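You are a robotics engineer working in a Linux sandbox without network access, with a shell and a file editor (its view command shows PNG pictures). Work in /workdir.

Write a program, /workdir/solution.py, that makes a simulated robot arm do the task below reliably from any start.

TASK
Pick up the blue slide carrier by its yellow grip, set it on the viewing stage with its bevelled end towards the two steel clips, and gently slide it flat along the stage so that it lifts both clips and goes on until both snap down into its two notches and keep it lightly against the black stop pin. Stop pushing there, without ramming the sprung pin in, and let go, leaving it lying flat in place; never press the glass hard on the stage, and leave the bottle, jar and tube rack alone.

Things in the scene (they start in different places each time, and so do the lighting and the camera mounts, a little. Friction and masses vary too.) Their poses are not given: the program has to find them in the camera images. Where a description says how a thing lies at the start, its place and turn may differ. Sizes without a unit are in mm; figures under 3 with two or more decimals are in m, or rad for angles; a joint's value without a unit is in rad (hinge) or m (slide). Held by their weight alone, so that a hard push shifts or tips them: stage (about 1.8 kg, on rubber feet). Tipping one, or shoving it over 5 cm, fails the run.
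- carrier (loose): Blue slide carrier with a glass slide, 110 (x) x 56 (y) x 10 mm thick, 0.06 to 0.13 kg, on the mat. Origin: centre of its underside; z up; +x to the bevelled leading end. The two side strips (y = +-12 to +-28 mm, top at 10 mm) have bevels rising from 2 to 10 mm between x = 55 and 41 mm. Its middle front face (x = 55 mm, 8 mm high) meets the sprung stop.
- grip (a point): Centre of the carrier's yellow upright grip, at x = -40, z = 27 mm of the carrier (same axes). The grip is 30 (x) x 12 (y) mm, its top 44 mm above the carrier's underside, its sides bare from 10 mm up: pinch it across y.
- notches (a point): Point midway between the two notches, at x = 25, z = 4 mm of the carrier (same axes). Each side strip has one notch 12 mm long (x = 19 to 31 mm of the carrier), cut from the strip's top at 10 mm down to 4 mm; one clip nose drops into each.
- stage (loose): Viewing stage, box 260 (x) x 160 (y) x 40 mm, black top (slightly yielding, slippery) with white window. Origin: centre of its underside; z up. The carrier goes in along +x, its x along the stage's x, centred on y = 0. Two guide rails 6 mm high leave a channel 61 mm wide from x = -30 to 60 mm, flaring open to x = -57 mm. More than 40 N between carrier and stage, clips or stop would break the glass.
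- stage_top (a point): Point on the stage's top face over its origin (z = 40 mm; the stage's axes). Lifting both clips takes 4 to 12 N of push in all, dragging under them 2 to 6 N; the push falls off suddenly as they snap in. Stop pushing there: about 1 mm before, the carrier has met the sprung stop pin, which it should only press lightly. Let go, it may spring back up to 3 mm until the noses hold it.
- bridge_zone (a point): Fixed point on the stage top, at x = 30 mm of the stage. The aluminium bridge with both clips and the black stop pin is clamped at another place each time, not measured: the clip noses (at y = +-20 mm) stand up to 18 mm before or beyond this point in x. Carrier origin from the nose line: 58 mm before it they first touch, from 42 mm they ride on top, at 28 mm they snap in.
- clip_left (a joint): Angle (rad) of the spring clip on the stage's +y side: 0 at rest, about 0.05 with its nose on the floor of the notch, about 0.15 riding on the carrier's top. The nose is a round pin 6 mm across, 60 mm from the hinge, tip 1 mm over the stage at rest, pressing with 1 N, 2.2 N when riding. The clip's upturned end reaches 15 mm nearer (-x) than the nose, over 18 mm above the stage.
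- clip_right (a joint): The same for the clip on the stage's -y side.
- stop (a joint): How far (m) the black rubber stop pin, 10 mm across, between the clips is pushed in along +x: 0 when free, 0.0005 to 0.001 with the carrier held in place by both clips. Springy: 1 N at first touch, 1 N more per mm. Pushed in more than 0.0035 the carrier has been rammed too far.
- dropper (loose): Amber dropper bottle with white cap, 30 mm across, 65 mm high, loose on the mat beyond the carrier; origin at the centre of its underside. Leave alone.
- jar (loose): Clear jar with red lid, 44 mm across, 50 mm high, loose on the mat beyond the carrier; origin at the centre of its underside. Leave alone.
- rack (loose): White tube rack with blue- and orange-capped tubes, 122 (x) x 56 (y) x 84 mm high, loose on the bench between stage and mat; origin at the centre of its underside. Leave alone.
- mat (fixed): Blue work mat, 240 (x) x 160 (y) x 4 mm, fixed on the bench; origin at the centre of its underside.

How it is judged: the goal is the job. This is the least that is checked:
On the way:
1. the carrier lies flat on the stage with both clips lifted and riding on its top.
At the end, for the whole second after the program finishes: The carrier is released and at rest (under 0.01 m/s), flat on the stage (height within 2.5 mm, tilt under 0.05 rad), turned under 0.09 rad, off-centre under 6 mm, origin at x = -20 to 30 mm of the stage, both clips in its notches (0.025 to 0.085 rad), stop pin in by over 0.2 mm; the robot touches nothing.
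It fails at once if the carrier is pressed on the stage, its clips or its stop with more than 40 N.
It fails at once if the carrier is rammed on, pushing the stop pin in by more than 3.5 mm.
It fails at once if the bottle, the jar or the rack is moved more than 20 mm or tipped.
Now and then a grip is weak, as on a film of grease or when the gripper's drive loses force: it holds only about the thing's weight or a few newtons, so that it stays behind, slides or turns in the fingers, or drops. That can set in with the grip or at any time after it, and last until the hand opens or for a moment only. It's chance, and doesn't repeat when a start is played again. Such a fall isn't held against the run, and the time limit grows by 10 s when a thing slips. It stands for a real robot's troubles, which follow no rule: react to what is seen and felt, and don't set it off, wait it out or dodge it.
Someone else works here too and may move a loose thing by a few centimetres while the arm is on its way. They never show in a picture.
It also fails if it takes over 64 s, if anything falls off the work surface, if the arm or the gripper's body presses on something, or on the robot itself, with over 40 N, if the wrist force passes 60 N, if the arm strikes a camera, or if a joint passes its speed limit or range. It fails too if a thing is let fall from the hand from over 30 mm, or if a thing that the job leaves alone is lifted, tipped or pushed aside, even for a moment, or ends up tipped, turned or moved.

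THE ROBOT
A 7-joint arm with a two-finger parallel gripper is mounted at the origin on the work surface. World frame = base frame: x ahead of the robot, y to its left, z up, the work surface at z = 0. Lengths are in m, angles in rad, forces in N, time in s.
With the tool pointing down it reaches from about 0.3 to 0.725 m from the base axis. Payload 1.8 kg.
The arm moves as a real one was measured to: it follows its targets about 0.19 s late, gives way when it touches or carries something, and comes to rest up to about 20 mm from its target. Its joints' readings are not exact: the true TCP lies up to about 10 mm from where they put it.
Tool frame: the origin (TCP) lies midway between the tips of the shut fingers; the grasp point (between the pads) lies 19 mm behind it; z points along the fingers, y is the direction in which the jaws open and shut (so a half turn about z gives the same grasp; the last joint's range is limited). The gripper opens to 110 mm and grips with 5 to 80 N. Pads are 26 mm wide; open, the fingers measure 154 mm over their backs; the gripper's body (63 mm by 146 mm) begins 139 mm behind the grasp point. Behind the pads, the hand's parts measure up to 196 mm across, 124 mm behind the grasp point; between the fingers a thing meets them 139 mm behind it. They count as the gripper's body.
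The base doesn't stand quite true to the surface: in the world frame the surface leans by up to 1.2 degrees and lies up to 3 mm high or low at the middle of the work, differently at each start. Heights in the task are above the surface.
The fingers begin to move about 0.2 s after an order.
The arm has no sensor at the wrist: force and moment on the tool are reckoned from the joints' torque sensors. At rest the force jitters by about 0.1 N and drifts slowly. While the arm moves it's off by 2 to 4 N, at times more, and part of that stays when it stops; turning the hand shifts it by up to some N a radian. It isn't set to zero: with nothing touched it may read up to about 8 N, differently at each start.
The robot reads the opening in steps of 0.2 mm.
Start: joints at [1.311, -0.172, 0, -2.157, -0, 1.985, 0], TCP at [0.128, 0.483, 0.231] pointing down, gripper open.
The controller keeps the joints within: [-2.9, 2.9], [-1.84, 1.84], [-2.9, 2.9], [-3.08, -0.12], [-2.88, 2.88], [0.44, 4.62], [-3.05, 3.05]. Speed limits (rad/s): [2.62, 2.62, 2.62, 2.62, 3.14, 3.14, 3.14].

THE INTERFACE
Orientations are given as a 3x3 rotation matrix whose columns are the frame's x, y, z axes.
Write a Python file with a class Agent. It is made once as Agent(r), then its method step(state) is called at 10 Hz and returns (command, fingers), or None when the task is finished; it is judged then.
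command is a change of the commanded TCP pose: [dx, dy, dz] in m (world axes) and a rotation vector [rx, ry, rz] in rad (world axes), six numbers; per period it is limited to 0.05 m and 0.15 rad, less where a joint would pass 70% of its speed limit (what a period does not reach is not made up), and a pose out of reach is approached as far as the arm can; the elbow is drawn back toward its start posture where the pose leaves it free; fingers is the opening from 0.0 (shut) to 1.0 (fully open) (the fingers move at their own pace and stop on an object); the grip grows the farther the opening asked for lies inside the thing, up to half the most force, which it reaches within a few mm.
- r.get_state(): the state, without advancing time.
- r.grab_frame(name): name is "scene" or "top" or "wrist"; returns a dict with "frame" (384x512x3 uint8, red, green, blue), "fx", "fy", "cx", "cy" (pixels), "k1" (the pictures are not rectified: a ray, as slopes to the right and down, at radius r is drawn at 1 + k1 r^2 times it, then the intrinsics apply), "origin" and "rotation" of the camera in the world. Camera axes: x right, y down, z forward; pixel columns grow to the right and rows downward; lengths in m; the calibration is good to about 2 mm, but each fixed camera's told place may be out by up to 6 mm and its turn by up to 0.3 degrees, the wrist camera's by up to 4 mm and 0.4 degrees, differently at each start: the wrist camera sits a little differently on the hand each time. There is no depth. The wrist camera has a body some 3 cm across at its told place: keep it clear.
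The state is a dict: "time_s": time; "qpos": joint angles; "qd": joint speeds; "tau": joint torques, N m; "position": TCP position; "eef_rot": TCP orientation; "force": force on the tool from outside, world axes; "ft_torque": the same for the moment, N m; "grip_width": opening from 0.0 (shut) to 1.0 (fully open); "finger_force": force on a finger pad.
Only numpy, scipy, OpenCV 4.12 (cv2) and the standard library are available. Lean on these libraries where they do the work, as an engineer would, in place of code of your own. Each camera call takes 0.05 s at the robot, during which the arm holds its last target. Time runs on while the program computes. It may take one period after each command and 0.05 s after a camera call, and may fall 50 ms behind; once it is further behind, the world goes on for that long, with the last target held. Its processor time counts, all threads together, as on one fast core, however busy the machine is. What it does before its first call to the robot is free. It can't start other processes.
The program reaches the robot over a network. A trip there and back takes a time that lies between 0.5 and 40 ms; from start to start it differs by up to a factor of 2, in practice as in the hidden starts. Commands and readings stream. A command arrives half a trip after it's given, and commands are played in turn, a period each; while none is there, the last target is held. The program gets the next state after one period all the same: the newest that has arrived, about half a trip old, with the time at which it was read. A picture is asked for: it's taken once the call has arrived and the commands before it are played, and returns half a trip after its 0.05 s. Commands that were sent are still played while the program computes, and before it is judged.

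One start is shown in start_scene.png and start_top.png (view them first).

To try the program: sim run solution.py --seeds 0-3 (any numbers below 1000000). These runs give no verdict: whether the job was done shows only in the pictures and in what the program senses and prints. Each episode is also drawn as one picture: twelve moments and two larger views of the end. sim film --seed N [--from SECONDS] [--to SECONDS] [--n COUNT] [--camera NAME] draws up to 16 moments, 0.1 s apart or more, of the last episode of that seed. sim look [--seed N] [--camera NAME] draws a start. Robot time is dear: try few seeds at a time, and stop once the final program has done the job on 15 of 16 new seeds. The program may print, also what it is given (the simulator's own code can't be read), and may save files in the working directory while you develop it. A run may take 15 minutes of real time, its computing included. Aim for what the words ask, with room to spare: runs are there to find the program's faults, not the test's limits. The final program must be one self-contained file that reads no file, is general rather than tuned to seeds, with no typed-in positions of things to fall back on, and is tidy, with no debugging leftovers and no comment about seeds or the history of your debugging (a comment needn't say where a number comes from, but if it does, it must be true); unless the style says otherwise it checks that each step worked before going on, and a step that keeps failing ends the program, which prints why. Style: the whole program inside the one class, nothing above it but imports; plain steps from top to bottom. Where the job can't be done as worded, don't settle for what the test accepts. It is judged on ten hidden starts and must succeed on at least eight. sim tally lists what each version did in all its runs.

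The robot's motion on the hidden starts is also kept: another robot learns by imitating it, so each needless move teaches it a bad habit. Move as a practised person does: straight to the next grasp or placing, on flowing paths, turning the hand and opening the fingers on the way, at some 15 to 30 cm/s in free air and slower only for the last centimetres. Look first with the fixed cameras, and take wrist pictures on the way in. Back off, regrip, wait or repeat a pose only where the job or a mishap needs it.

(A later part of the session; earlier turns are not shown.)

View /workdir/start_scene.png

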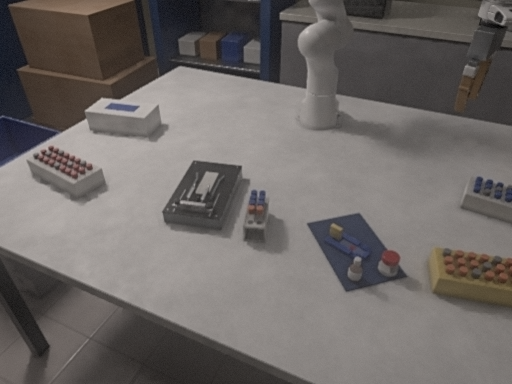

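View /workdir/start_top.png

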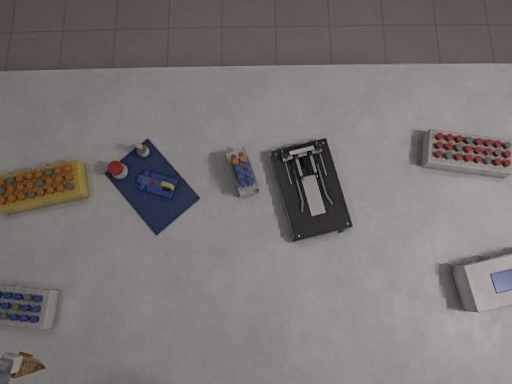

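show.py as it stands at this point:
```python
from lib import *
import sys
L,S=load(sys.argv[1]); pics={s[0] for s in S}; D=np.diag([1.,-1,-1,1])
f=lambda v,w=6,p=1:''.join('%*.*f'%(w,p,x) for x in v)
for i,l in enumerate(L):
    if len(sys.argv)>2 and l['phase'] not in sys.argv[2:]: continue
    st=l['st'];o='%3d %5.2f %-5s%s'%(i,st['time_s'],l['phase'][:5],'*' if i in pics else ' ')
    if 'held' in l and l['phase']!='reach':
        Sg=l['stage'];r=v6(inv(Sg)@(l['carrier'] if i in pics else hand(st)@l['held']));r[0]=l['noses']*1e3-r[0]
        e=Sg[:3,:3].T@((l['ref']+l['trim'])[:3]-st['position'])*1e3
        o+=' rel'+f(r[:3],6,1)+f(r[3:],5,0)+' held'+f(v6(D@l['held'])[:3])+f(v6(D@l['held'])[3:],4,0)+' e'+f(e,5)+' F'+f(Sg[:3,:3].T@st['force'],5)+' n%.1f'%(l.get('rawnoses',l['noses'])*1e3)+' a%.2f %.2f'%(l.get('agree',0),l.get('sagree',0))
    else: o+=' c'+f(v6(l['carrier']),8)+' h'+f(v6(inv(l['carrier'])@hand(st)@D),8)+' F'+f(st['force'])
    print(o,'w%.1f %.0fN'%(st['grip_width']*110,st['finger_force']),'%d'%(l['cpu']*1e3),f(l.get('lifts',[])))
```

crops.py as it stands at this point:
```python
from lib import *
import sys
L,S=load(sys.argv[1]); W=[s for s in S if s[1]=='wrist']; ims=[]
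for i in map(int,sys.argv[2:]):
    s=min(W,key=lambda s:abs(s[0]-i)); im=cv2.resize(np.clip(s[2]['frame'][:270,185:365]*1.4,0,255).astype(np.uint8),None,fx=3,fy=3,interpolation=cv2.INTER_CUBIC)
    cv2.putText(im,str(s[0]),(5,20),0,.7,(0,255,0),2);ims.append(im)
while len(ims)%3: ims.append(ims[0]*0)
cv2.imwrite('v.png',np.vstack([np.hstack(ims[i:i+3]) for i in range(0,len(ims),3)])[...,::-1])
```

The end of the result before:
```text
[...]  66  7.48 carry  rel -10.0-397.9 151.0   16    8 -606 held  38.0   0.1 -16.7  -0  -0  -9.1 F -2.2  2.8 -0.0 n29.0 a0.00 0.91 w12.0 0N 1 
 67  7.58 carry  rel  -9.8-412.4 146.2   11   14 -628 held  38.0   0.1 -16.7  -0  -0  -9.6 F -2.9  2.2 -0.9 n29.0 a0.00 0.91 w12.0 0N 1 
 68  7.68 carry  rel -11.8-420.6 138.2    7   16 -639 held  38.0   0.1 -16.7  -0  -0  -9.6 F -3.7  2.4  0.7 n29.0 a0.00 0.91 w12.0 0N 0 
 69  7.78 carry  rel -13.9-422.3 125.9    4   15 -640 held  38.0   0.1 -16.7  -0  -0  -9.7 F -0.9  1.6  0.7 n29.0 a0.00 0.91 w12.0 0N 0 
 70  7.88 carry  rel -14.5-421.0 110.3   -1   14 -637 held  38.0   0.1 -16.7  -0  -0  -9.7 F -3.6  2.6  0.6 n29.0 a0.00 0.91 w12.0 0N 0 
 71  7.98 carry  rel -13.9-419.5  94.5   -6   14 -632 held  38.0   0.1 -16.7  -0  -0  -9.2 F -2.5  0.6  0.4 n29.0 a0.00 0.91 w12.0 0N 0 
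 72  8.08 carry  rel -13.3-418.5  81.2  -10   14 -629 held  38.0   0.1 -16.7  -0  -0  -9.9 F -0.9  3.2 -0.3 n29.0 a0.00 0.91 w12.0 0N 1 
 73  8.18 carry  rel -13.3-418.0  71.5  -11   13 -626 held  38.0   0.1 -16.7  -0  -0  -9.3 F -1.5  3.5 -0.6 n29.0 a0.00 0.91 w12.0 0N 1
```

```bash
cd /workdir; python3 show.py 10 reach grip | tail -18; python3 show.py 11 | sed -n '74,125p' | cut -c1-175; python3 crops.py 11 55 95 100; sim film --seed 11 --from 6 --to 12 --n 12 --camera wrist
```

```bash
cd /workdir; cp $(ls -t pics/* | head -1) v2.png
```

View /workdir/v2.png

```text
 31  3.27 reach  c   575.0  -266.1     4.1     0.8    -0.1   542.6 h   -43.3   105.9   173.9     5.7   -13.7    80.0 F   0.8   5.3   4.0 w39.5 0N 1 
 32  3.38 reach  c   575.0  -266.1     4.1     0.8    -0.1   542.6 h   -44.6    78.6   166.8     4.7   -12.3    54.8 F   1.6   4.1   3.5 w39.5 0N 1 
 33  3.48 reach* c   578.0  -271.6     7.7    -1.9     2.8   558.5 h   -46.2    58.8   155.8     4.1    -9.9    16.4 F   1.8   5.5   0.9 w39.5 0N 34 
 34  3.64 reach  c   578.0  -271.6     7.7    -1.9     2.8   558.5 h   -49.2    23.3   144.6    -7.6     3.5    -7.9 F   3.3   2.4   2.3 w39.5 0N 2 
 35  3.74 reach  c   578.0  -271.6     7.7    -1.9     2.8   558.5 h   -48.8    11.9   138.7   -10.2     9.1   -15.2 F   2.3   3.4   2.5 w39.5 0N 1 
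 36  3.84 reach* c   577.1  -271.6     6.9    -3.1     2.5   554.2 h   -46.8     4.8   132.0    -4.7    12.2   -11.8 F   0.2   2.9   2.5 w39.5 0N 29 
 37  4.01 reach  c   577.1  -271.6     6.9    -3.1     2.5   554.2 h   -46.0     0.3   110.8     2.1    17.8    -4.3 F   0.0   2.6   2.6 w39.5 0N 1 
 38  4.11 reach  c   577.1  -271.6     6.9    -3.1     2.5   554.2 h   -45.0    -1.1    97.7     3.8    21.0    -0.8 F   1.5   3.6   3.2 w39.5 0N 1 
 39  4.21 reach* c   577.8  -270.5     7.3    -1.4     2.3   554.5 h   -44.1    -2.7    81.9     0.5    20.0     0.5 F   1.6   4.5   3.3 w39.5 0N 23 
 40  4.38 reach  c   577.8  -270.5     7.3    -1.4     2.3   554.5 h   -43.9    -2.1    52.0     1.8    21.3     0.8 F   2.2   3.2   1.9 w39.5 0N 1 
 41  4.47 reach  c   577.8  -270.5     7.3    -1.4     2.3   554.5 h   -44.7    -1.8    38.8     2.9    23.4     0.7 F   2.8   3.8   2.1 w39.5 0N 1 
 42  4.58 reach  c   577.8  -270.5     7.3    -1.4     2.3   554.5 h   -44.3    -1.8    29.1     2.9    21.9     0.7 F  -0.5   3.5   3.0 w39.5 0N 1 
 43  4.67 reach  c   577.8  -270.5     7.3    -1.4     2.3   554.5 h   -43.2    -1.7    22.7     3.2    18.2     1.0 F  -0.1   3.5   2.6 w39.5 0N 1 
 44  4.78 reach  c   577.8  -270.5     7.3    -1.4     2.3   554.5 h   -41.6    -1.6    19.1     3.2    12.1     0.7 F  -0.9   5.7   1.8 w39.5 0N 1 
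 45  4.88 grip   c   577.8  -270.5     7.3    -1.4     2.3   554.5 h   -40.0    -1.7    17.3     3.1     5.2    -0.1 F  -0.2   3.8   3.2 w39.5 0N 1 
 46  4.97 grip   c   577.8  -270.5     7.3    -1.4     2.3   554.5 h   -38.5    -2.2    16.2     3.0    -1.3    -1.1 F   0.3   5.4   1.9 w39.5 0N 0 
 47  5.08 grip   c   577.8  -270.5     7.3    -1.4     2.3   554.5 h   -37.2    -2.5    15.3     3.5    -7.0    -2.1 F   0.3   3.8   2.2 w39.5 0N 1 
 48  5.17 grip   c   577.8  -270.5     7.3    -1.4     2.3   554.5 h   -36.0    -2.5    14.4     4.6   -12.0    -2.8 F  -0.4   3.9   4.6 w16.9 1N 1 
 73  8.18 carry  rel -13.3-418.0  71.5  -11   13 -626 held  38.0   0.1 -16.7  -0  -0  -9 e  6.4 -2.4-15.3 F -1.5  3.5 -0.6 n29.0 a0.00 0.91 w12.0 0N 1 
 74  8.28 carry  rel -13.8-417.8  65.2  -11   11 -624 held  38.0   0.1 -16.7  -0  -0  -9 e  6.2 -2.8-13.8 F -1.6  0.6  1.8 n29.0 a0.00 0.91 w12.0 0N 0 
 75  8.38 carry  rel -14.7-417.8  60.8  -10    8 -622 held  38.0   0.1 -16.7  -0  -0  -9 e  5.6 -2.9-14.3 F -5.0  1.3  0.3 n29.0 a0.00 0.91 w12.0 0N 0 
 76  8.48 carry  rel -15.6-418.2  57.0   -8    4 -620 held  38.0   0.1 -16.7  -0  -0  -9 e  5.1 -2.6-15.4 F -2.8  3.7 -0.7 n29.0 a0.00 0.91 w12.0 0N 0 
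 77  8.58 carry  rel -16.0-418.8  53.0   -7    1 -618 held  38.0   0.1 -16.7  -0  -0  -9 e  4.8 -2.0-16.2 F -3.9  3.3  0.2 n29.0 a0.00 0.91 w12.0 0N 0 
 78  8.68 carry  rel -16.2-419.5  48.5   -6   -2 -617 held  38.0   0.1 -16.7  -0  -0  -9 e  4.7 -1.2-16.7 F -3.0  3.8  0.0 n29.0 a0.00 0.91 w12.0 0N 1 
 79  8.78 carry  rel -16.3-420.1  43.7   -6   -3 -616 held  38.0   0.1 -16.7  -0  -0  -9 e  4.8 -0.5-16.8 F -3.9  3.2  0.1 n29.0 a0.00 0.91 w12.0 0N 0 
 80  8.88 carry  rel -16.4-420.7  38.7   -6   -5 -614 held  38.0   0.1 -16.7  -0  -0  -9 e  4.9  0.2-16.8 F -3.2  2.5  0.2 n29.0 a0.00 0.91 w12.0 0N 1 
 81  8.98 carry  rel -16.4-421.1  33.7   -7   -6 -613 held  38.0   0.1 -16.7  -0  -0  -9 e  4.9  0.9-16.6 F -4.0  1.3  0.9 n29.0 a0.00 0.91 w12.0 0N 1 
 82  9.08 carry  rel -16.5-421.3  28.8   -7   -6 -613 held  38.0   0.1 -16.7  -0  -0  -9 e  4.9  1.3-15.6 F -3.3  3.1  1.2 n29.0 a0.00 0.91 w12.0 0N 1 
 83  9.18 carry  rel -16.6-421.2  23.8   -6   -6 -613 held  38.0   0.1 -16.7  -0  -0  -9 e  4.9  1.4-13.7 F -3.0  1.7  1.2 n29.0 a0.00 0.91 w12.0 0N 0 
 84  9.28 carry  rel -16.7-421.0  19.0   -5   -5 -613 held  38.0   0.1 -16.7  -0  -0  -9 e  4.9  1.4-10.8 F -2.2  3.4 -0.0 n29.0 a0.00 0.91 w12.0 0N 0 
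 85  9.38 carry  rel -16.7-420.8  14.8   -5   -3 -614 held  38.0   0.1 -16.7  -0  -0  -9 e  4.9  1.2 -7.2 F -3.7  3.8  1.6 n29.0 a0.00 0.91 w12.0 0N 2 
 86  9.48 carry  rel -16.7-420.6  11.5   -4   -2 -614 held  38.0   0.1 -16.7  -0  -0  -9 e  4.8  1.0 -4.1 F -4.2  2.0 -0.4 n29.0 a0.00 0.91 w12.0 0N 1 
 87  9.58 let_g  rel -16.8-420.5   9.4   -4   -1 -615 held  38.0   0.1 -16.7  -0  -0  -9 e  2.2 -0.1  3.9 F -3.0  2.7 -0.3 n29.0 a0.00 0.91 w12.0 0N 1 
 88  9.68 let_g  rel -16.7-420.5   8.4   -4   -1 -615 held  38.0   0.1 -16.7  -0  -0  -9 e  2.2 -0.2  4.8 F -3.0  3.5  1.0 n29.0 a0.00 0.91 w12.0 0N 1 
 89  9.78 let_g  rel -16.7-420.7   8.4   -4   -1 -615 held  38.0   0.1 -16.7  -0  -0  -9 e  2.2  0.1  4.9 F -3.5  4.6  1.9 n29.0 a0.00 0.91 w12.0 0N 0 
 90  9.88 let_g  rel -16.7-421.2   8.4   -4   -1 -616 held  38.0   0.1 -16.7  -0  -0  -9 e  2.2  0.5  4.9 F -5.1  4.0  2.2 n29.0 a0.00 0.91 w31.6 0N 1 
 91  9.98 find_* rel  -0.1-316.5 161.3   15  -21 -450 held  38.0   0.1 -16.7  -0  -0  -9 e  1.6  1.1 13.1 F -5.7  3.3  1.7 n29.0 a0.00 0.91 w38.6 0N 15 
 92 10.14 find_  rel -16.8-421.6   8.4   -4   -1 -616 held  38.0   0.1 -16.7  -0  -0  -9 e  1.2  1.5 29.4 F -5.8  4.0  1.9 n29.0 a0.00 0.91 w39.5 0N 0 
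 93 10.24 find_  rel -17.6-421.5   9.6   -2   -3 -616 held  38.0   0.1 -16.7  -0  -0  -9 e  0.0  1.4 48.1 F -4.5  4.1  1.7 n29.0 a0.00 0.91 w39.5 0N 0 
 94 10.34 find_  rel -19.9-421.0  14.9    3   -8 -615 held  38.0   0.1 -16.7  -0  -0  -9 e -2.6  1.0 59.0 F -3.6  5.0 -3.4 n29.0 a0.00 0.91 w39.5 0N 1 
 95 10.44 find_  rel -20.4-420.4  26.4    5   -8 -615 held  38.0   0.1 -16.7  -0  -0  -9 e -3.6  0.5 59.8 F -4.4  2.1 -2.8 n29.0 a0.00 0.91 w39.5 0N 1 
 96 10.54 find_  rel -21.3-419.8  44.1    8   -9 -615 held  38.0   0.1 -16.7  -0  -0  -9 e -5.1 -0.1 49.9 F -1.6  1.9 -5.1 n29.0 a0.00 0.91 w39.5 0N 0 
 97 10.64 find_  rel -22.2-419.2  63.3   13  -11 -616 held  38.0   0.1 -16.7  -0  -0  -9 e -6.8 -0.7 33.1 F -3.3  2.1 -1.8 n29.0 a0.00 0.91 w39.5 0N 1 
 98 10.74 reach* c   387.6   106.8     3.8     0.7    -0.1 -1067.0 h   209.6   -61.8    91.8    14.6   -13.6   181.3 F  -2.6   3.4  -1.1 w39.5 0N 49 
 99 10.97 reach  c   387.6   106.8     3.8     0.7    -0.1 -1067.0 h   207.4   -63.6   106.3    17.0   -14.7   181.7 F  -1.1   1.5  -0.3 w39.5 0N 2 
100 11.07 reach  c   387.6   106.8     3.8     0.7    -0.1 -1067.0 h   205.1   -64.4   106.3    12.9   -10.4   184.6 F  -1.5   1.4  -0.7 w39.5 0N 1 
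101 11.17 reach  c   387.6   106.8     3.8     0.7    -0.1 -1067.0 h   199.0   -64.6   107.8     5.2    -3.7   185.4 F  -2.0   1.9  -2.2 w39.5 0N 1 
102 11.27 reach  c   387.6   106.8     3.8     0.7    -0.1 -1067.0 h   187.9   -62.2   114.3    -2.2     2.3   176.8 F   0.3  -1.3  -1.6 w39.5 0N 1 
103 11.37 reach  c   387.6   106.8     3.8     0.7    -0.1 -1067.0 h   170.1   -56.1   127.4    -6.4     6.8   161.7 F  -2.7   1.7  -3.7 w39.5 0N 1 
104 11.47 reach  c   387.6   106.8     3.8     0.7    -0.1 -1067.0 h   145.7   -46.8   145.4    -6.3     6.8   144.8 F  -0.4   1.0  -1.7 w39.5 0N 1 
105 11.57 reach  c   387.6   106.8     3.8     0.7    -0.1 -1067.0 h   117.3   -36.8   163.3    -2.9     2.6   127.7 F  -2.0   3.2  -0.9 w39.5 0N 1 
106 11.67 reach  c   387.6   106.8     3.8     0.7    -0.1 -1067.0 h    88.2   -27.3   177.0     1.8    -2.7   109.7 F  -2.9   2.9   0.1 w39.5 0N 1 
107 11.77 reach* c   387.6   106.8     3.8     0.7    -0.1 -1067.0 h    59.6   -18.5   182.2     7.7    -7.2    90.6 F  -1.7   2.9   1.8 w39.5 0N 15 
108 11.93 reach  c   387.6   106.8     3.8     0.7    -0.1 -1067.0 h    14.5   -14.8   172.0    -9.6    -1.2    64.3 F  -1.5   4.4  -0.9 w39.5 0N 1 
109 12.03 reach  c   387.6   106.8     3.8     0.7    -0.1 -1067.0 h    -2.2   -15.1   164.4   -17.2     0.3    49.8 F  -0.7   4.7  -1.1 w39.5 0N 0 
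110 12.13 reach* c   399.4   104.5    -5.4     1.0    -1.4 -1051.9 h   -24.0   -22.3   167.4   -19.0     1.6    18.4 F  -1.2   1.8  -0.4 w39.5 0N 28 
111 12.29 reach  c   399.4   104.5    -5.4     1.0    -1.4 -1051.9 h   -41.3   -18.1   163.0   -18.4    -0.3     2.4 F  -2.3   3.2  -1.6 w39.5 0N 1 
112 12.39 reach  c   399.4   104.5    -5.4     1.0    -1.4 -1051.9 h   -46.5   -15.2   161.2   -13.4    -1.8    -4.9 F  -1.5   2.4   1.2 w39.5 0N 1 
113 12.49 reach* c   401.0   104.6    -5.2     2.5     0.2 -1047.9 h   -49.9   -12.6   155.3    -6.1    -4.8   -13.9 F  -4.3   4.2   1.1 w39.5 0N 20 
114 12.66 reach  c   401.0   104.6    -5.2     2.5     0.2 -1047.9 h   -49.5    -7.2   134.2     2.8    -1.0   -15.1 F  -3.1   3.2  -3.0 w39.5 0N 1 
115 12.76 reach  c   401.0   104.6    -5.2     2.5     0.2 -1047.9 h   -48.8    -5.4   120.1     2.2     4.6   -17.5 F  -2.2   3.5   0.4 w39.5 0N 1 
116 12.86 reach* c   400.8   106.4    -5.0     2.2    -0.6 -1045.5 h   -45.4    -4.0   104.4     4.8     9.1   -22.4 F  -2.8   4.7   0.1 w39.5 0N 19 
117 13.03 reach  c   400.8   106.4    -5.0     2.2    -0.6 -1045.5 h   -42.9    -3.6    77.6     1.5    13.7   -20.6 F  -1.4   3.0  -0.5 w39.5 0N 1 
118 13.12 reach  c   400.8   106.4    -5.0     2.2    -0.6 -1045.5 h   -42.4    -3.4    65.4    -0.7    15.3   -16.6 F  -1.3   4.2  -0.2 w39.5 0N 1 
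119 13.22 reach* c   400.6   108.6    -4.5    -1.1    -0.7 -1049.5 h   -39.8    -3.6    53.4     4.3    13.7    -6.5 F  -2.9   2.0  -0.7 w39.5 0N 23 
120 13.39 reach  c   400.6   108.6    -4.5    -1.1    -0.7 -1049.5 h   -40.6    -3.3    35.2     2.1    12.1    -0.2 F  -1.8   3.4  -0.7 w39.5 0N 1 
121 13.49 reach  c   400.6   108.6    -4.5    -1.1    -0.7 -1049.5 h   -41.0    -3.1    28.1    -0.1    12.0     2.0 F  -1.7   3.6   0.3 w39.5 0N 1 
122 13.59 reach  c   400.6   108.6    -4.5    -1.1    -0.7 -1049.5 h   -40.8    -2.6    23.1    -0.9     9.5     2.1 F  -3.8   2.6  -0.6 w39.5 0N 1 
123 13.69 reach  c   400.6   108.6    -4.5    -1.1    -0.7 -1049.5 h   -41.0    -2.3    19.5    -1.7     6.5     1.6 F  -1.6   3.3  -1.0 w39.5 0N 1 
124 13.79 grip   rel 104.9-199.0  -3.6   -1    3 -778 held  38.0   0.1 -16.7  -0  -0  -9 e  8.0  3.6 -1.1 F -3.6  2.7 -1.1 n29.0 a0.81 0.91 w39.5 0N 1 
picture: /workdir/pics/part_0_11.png
```

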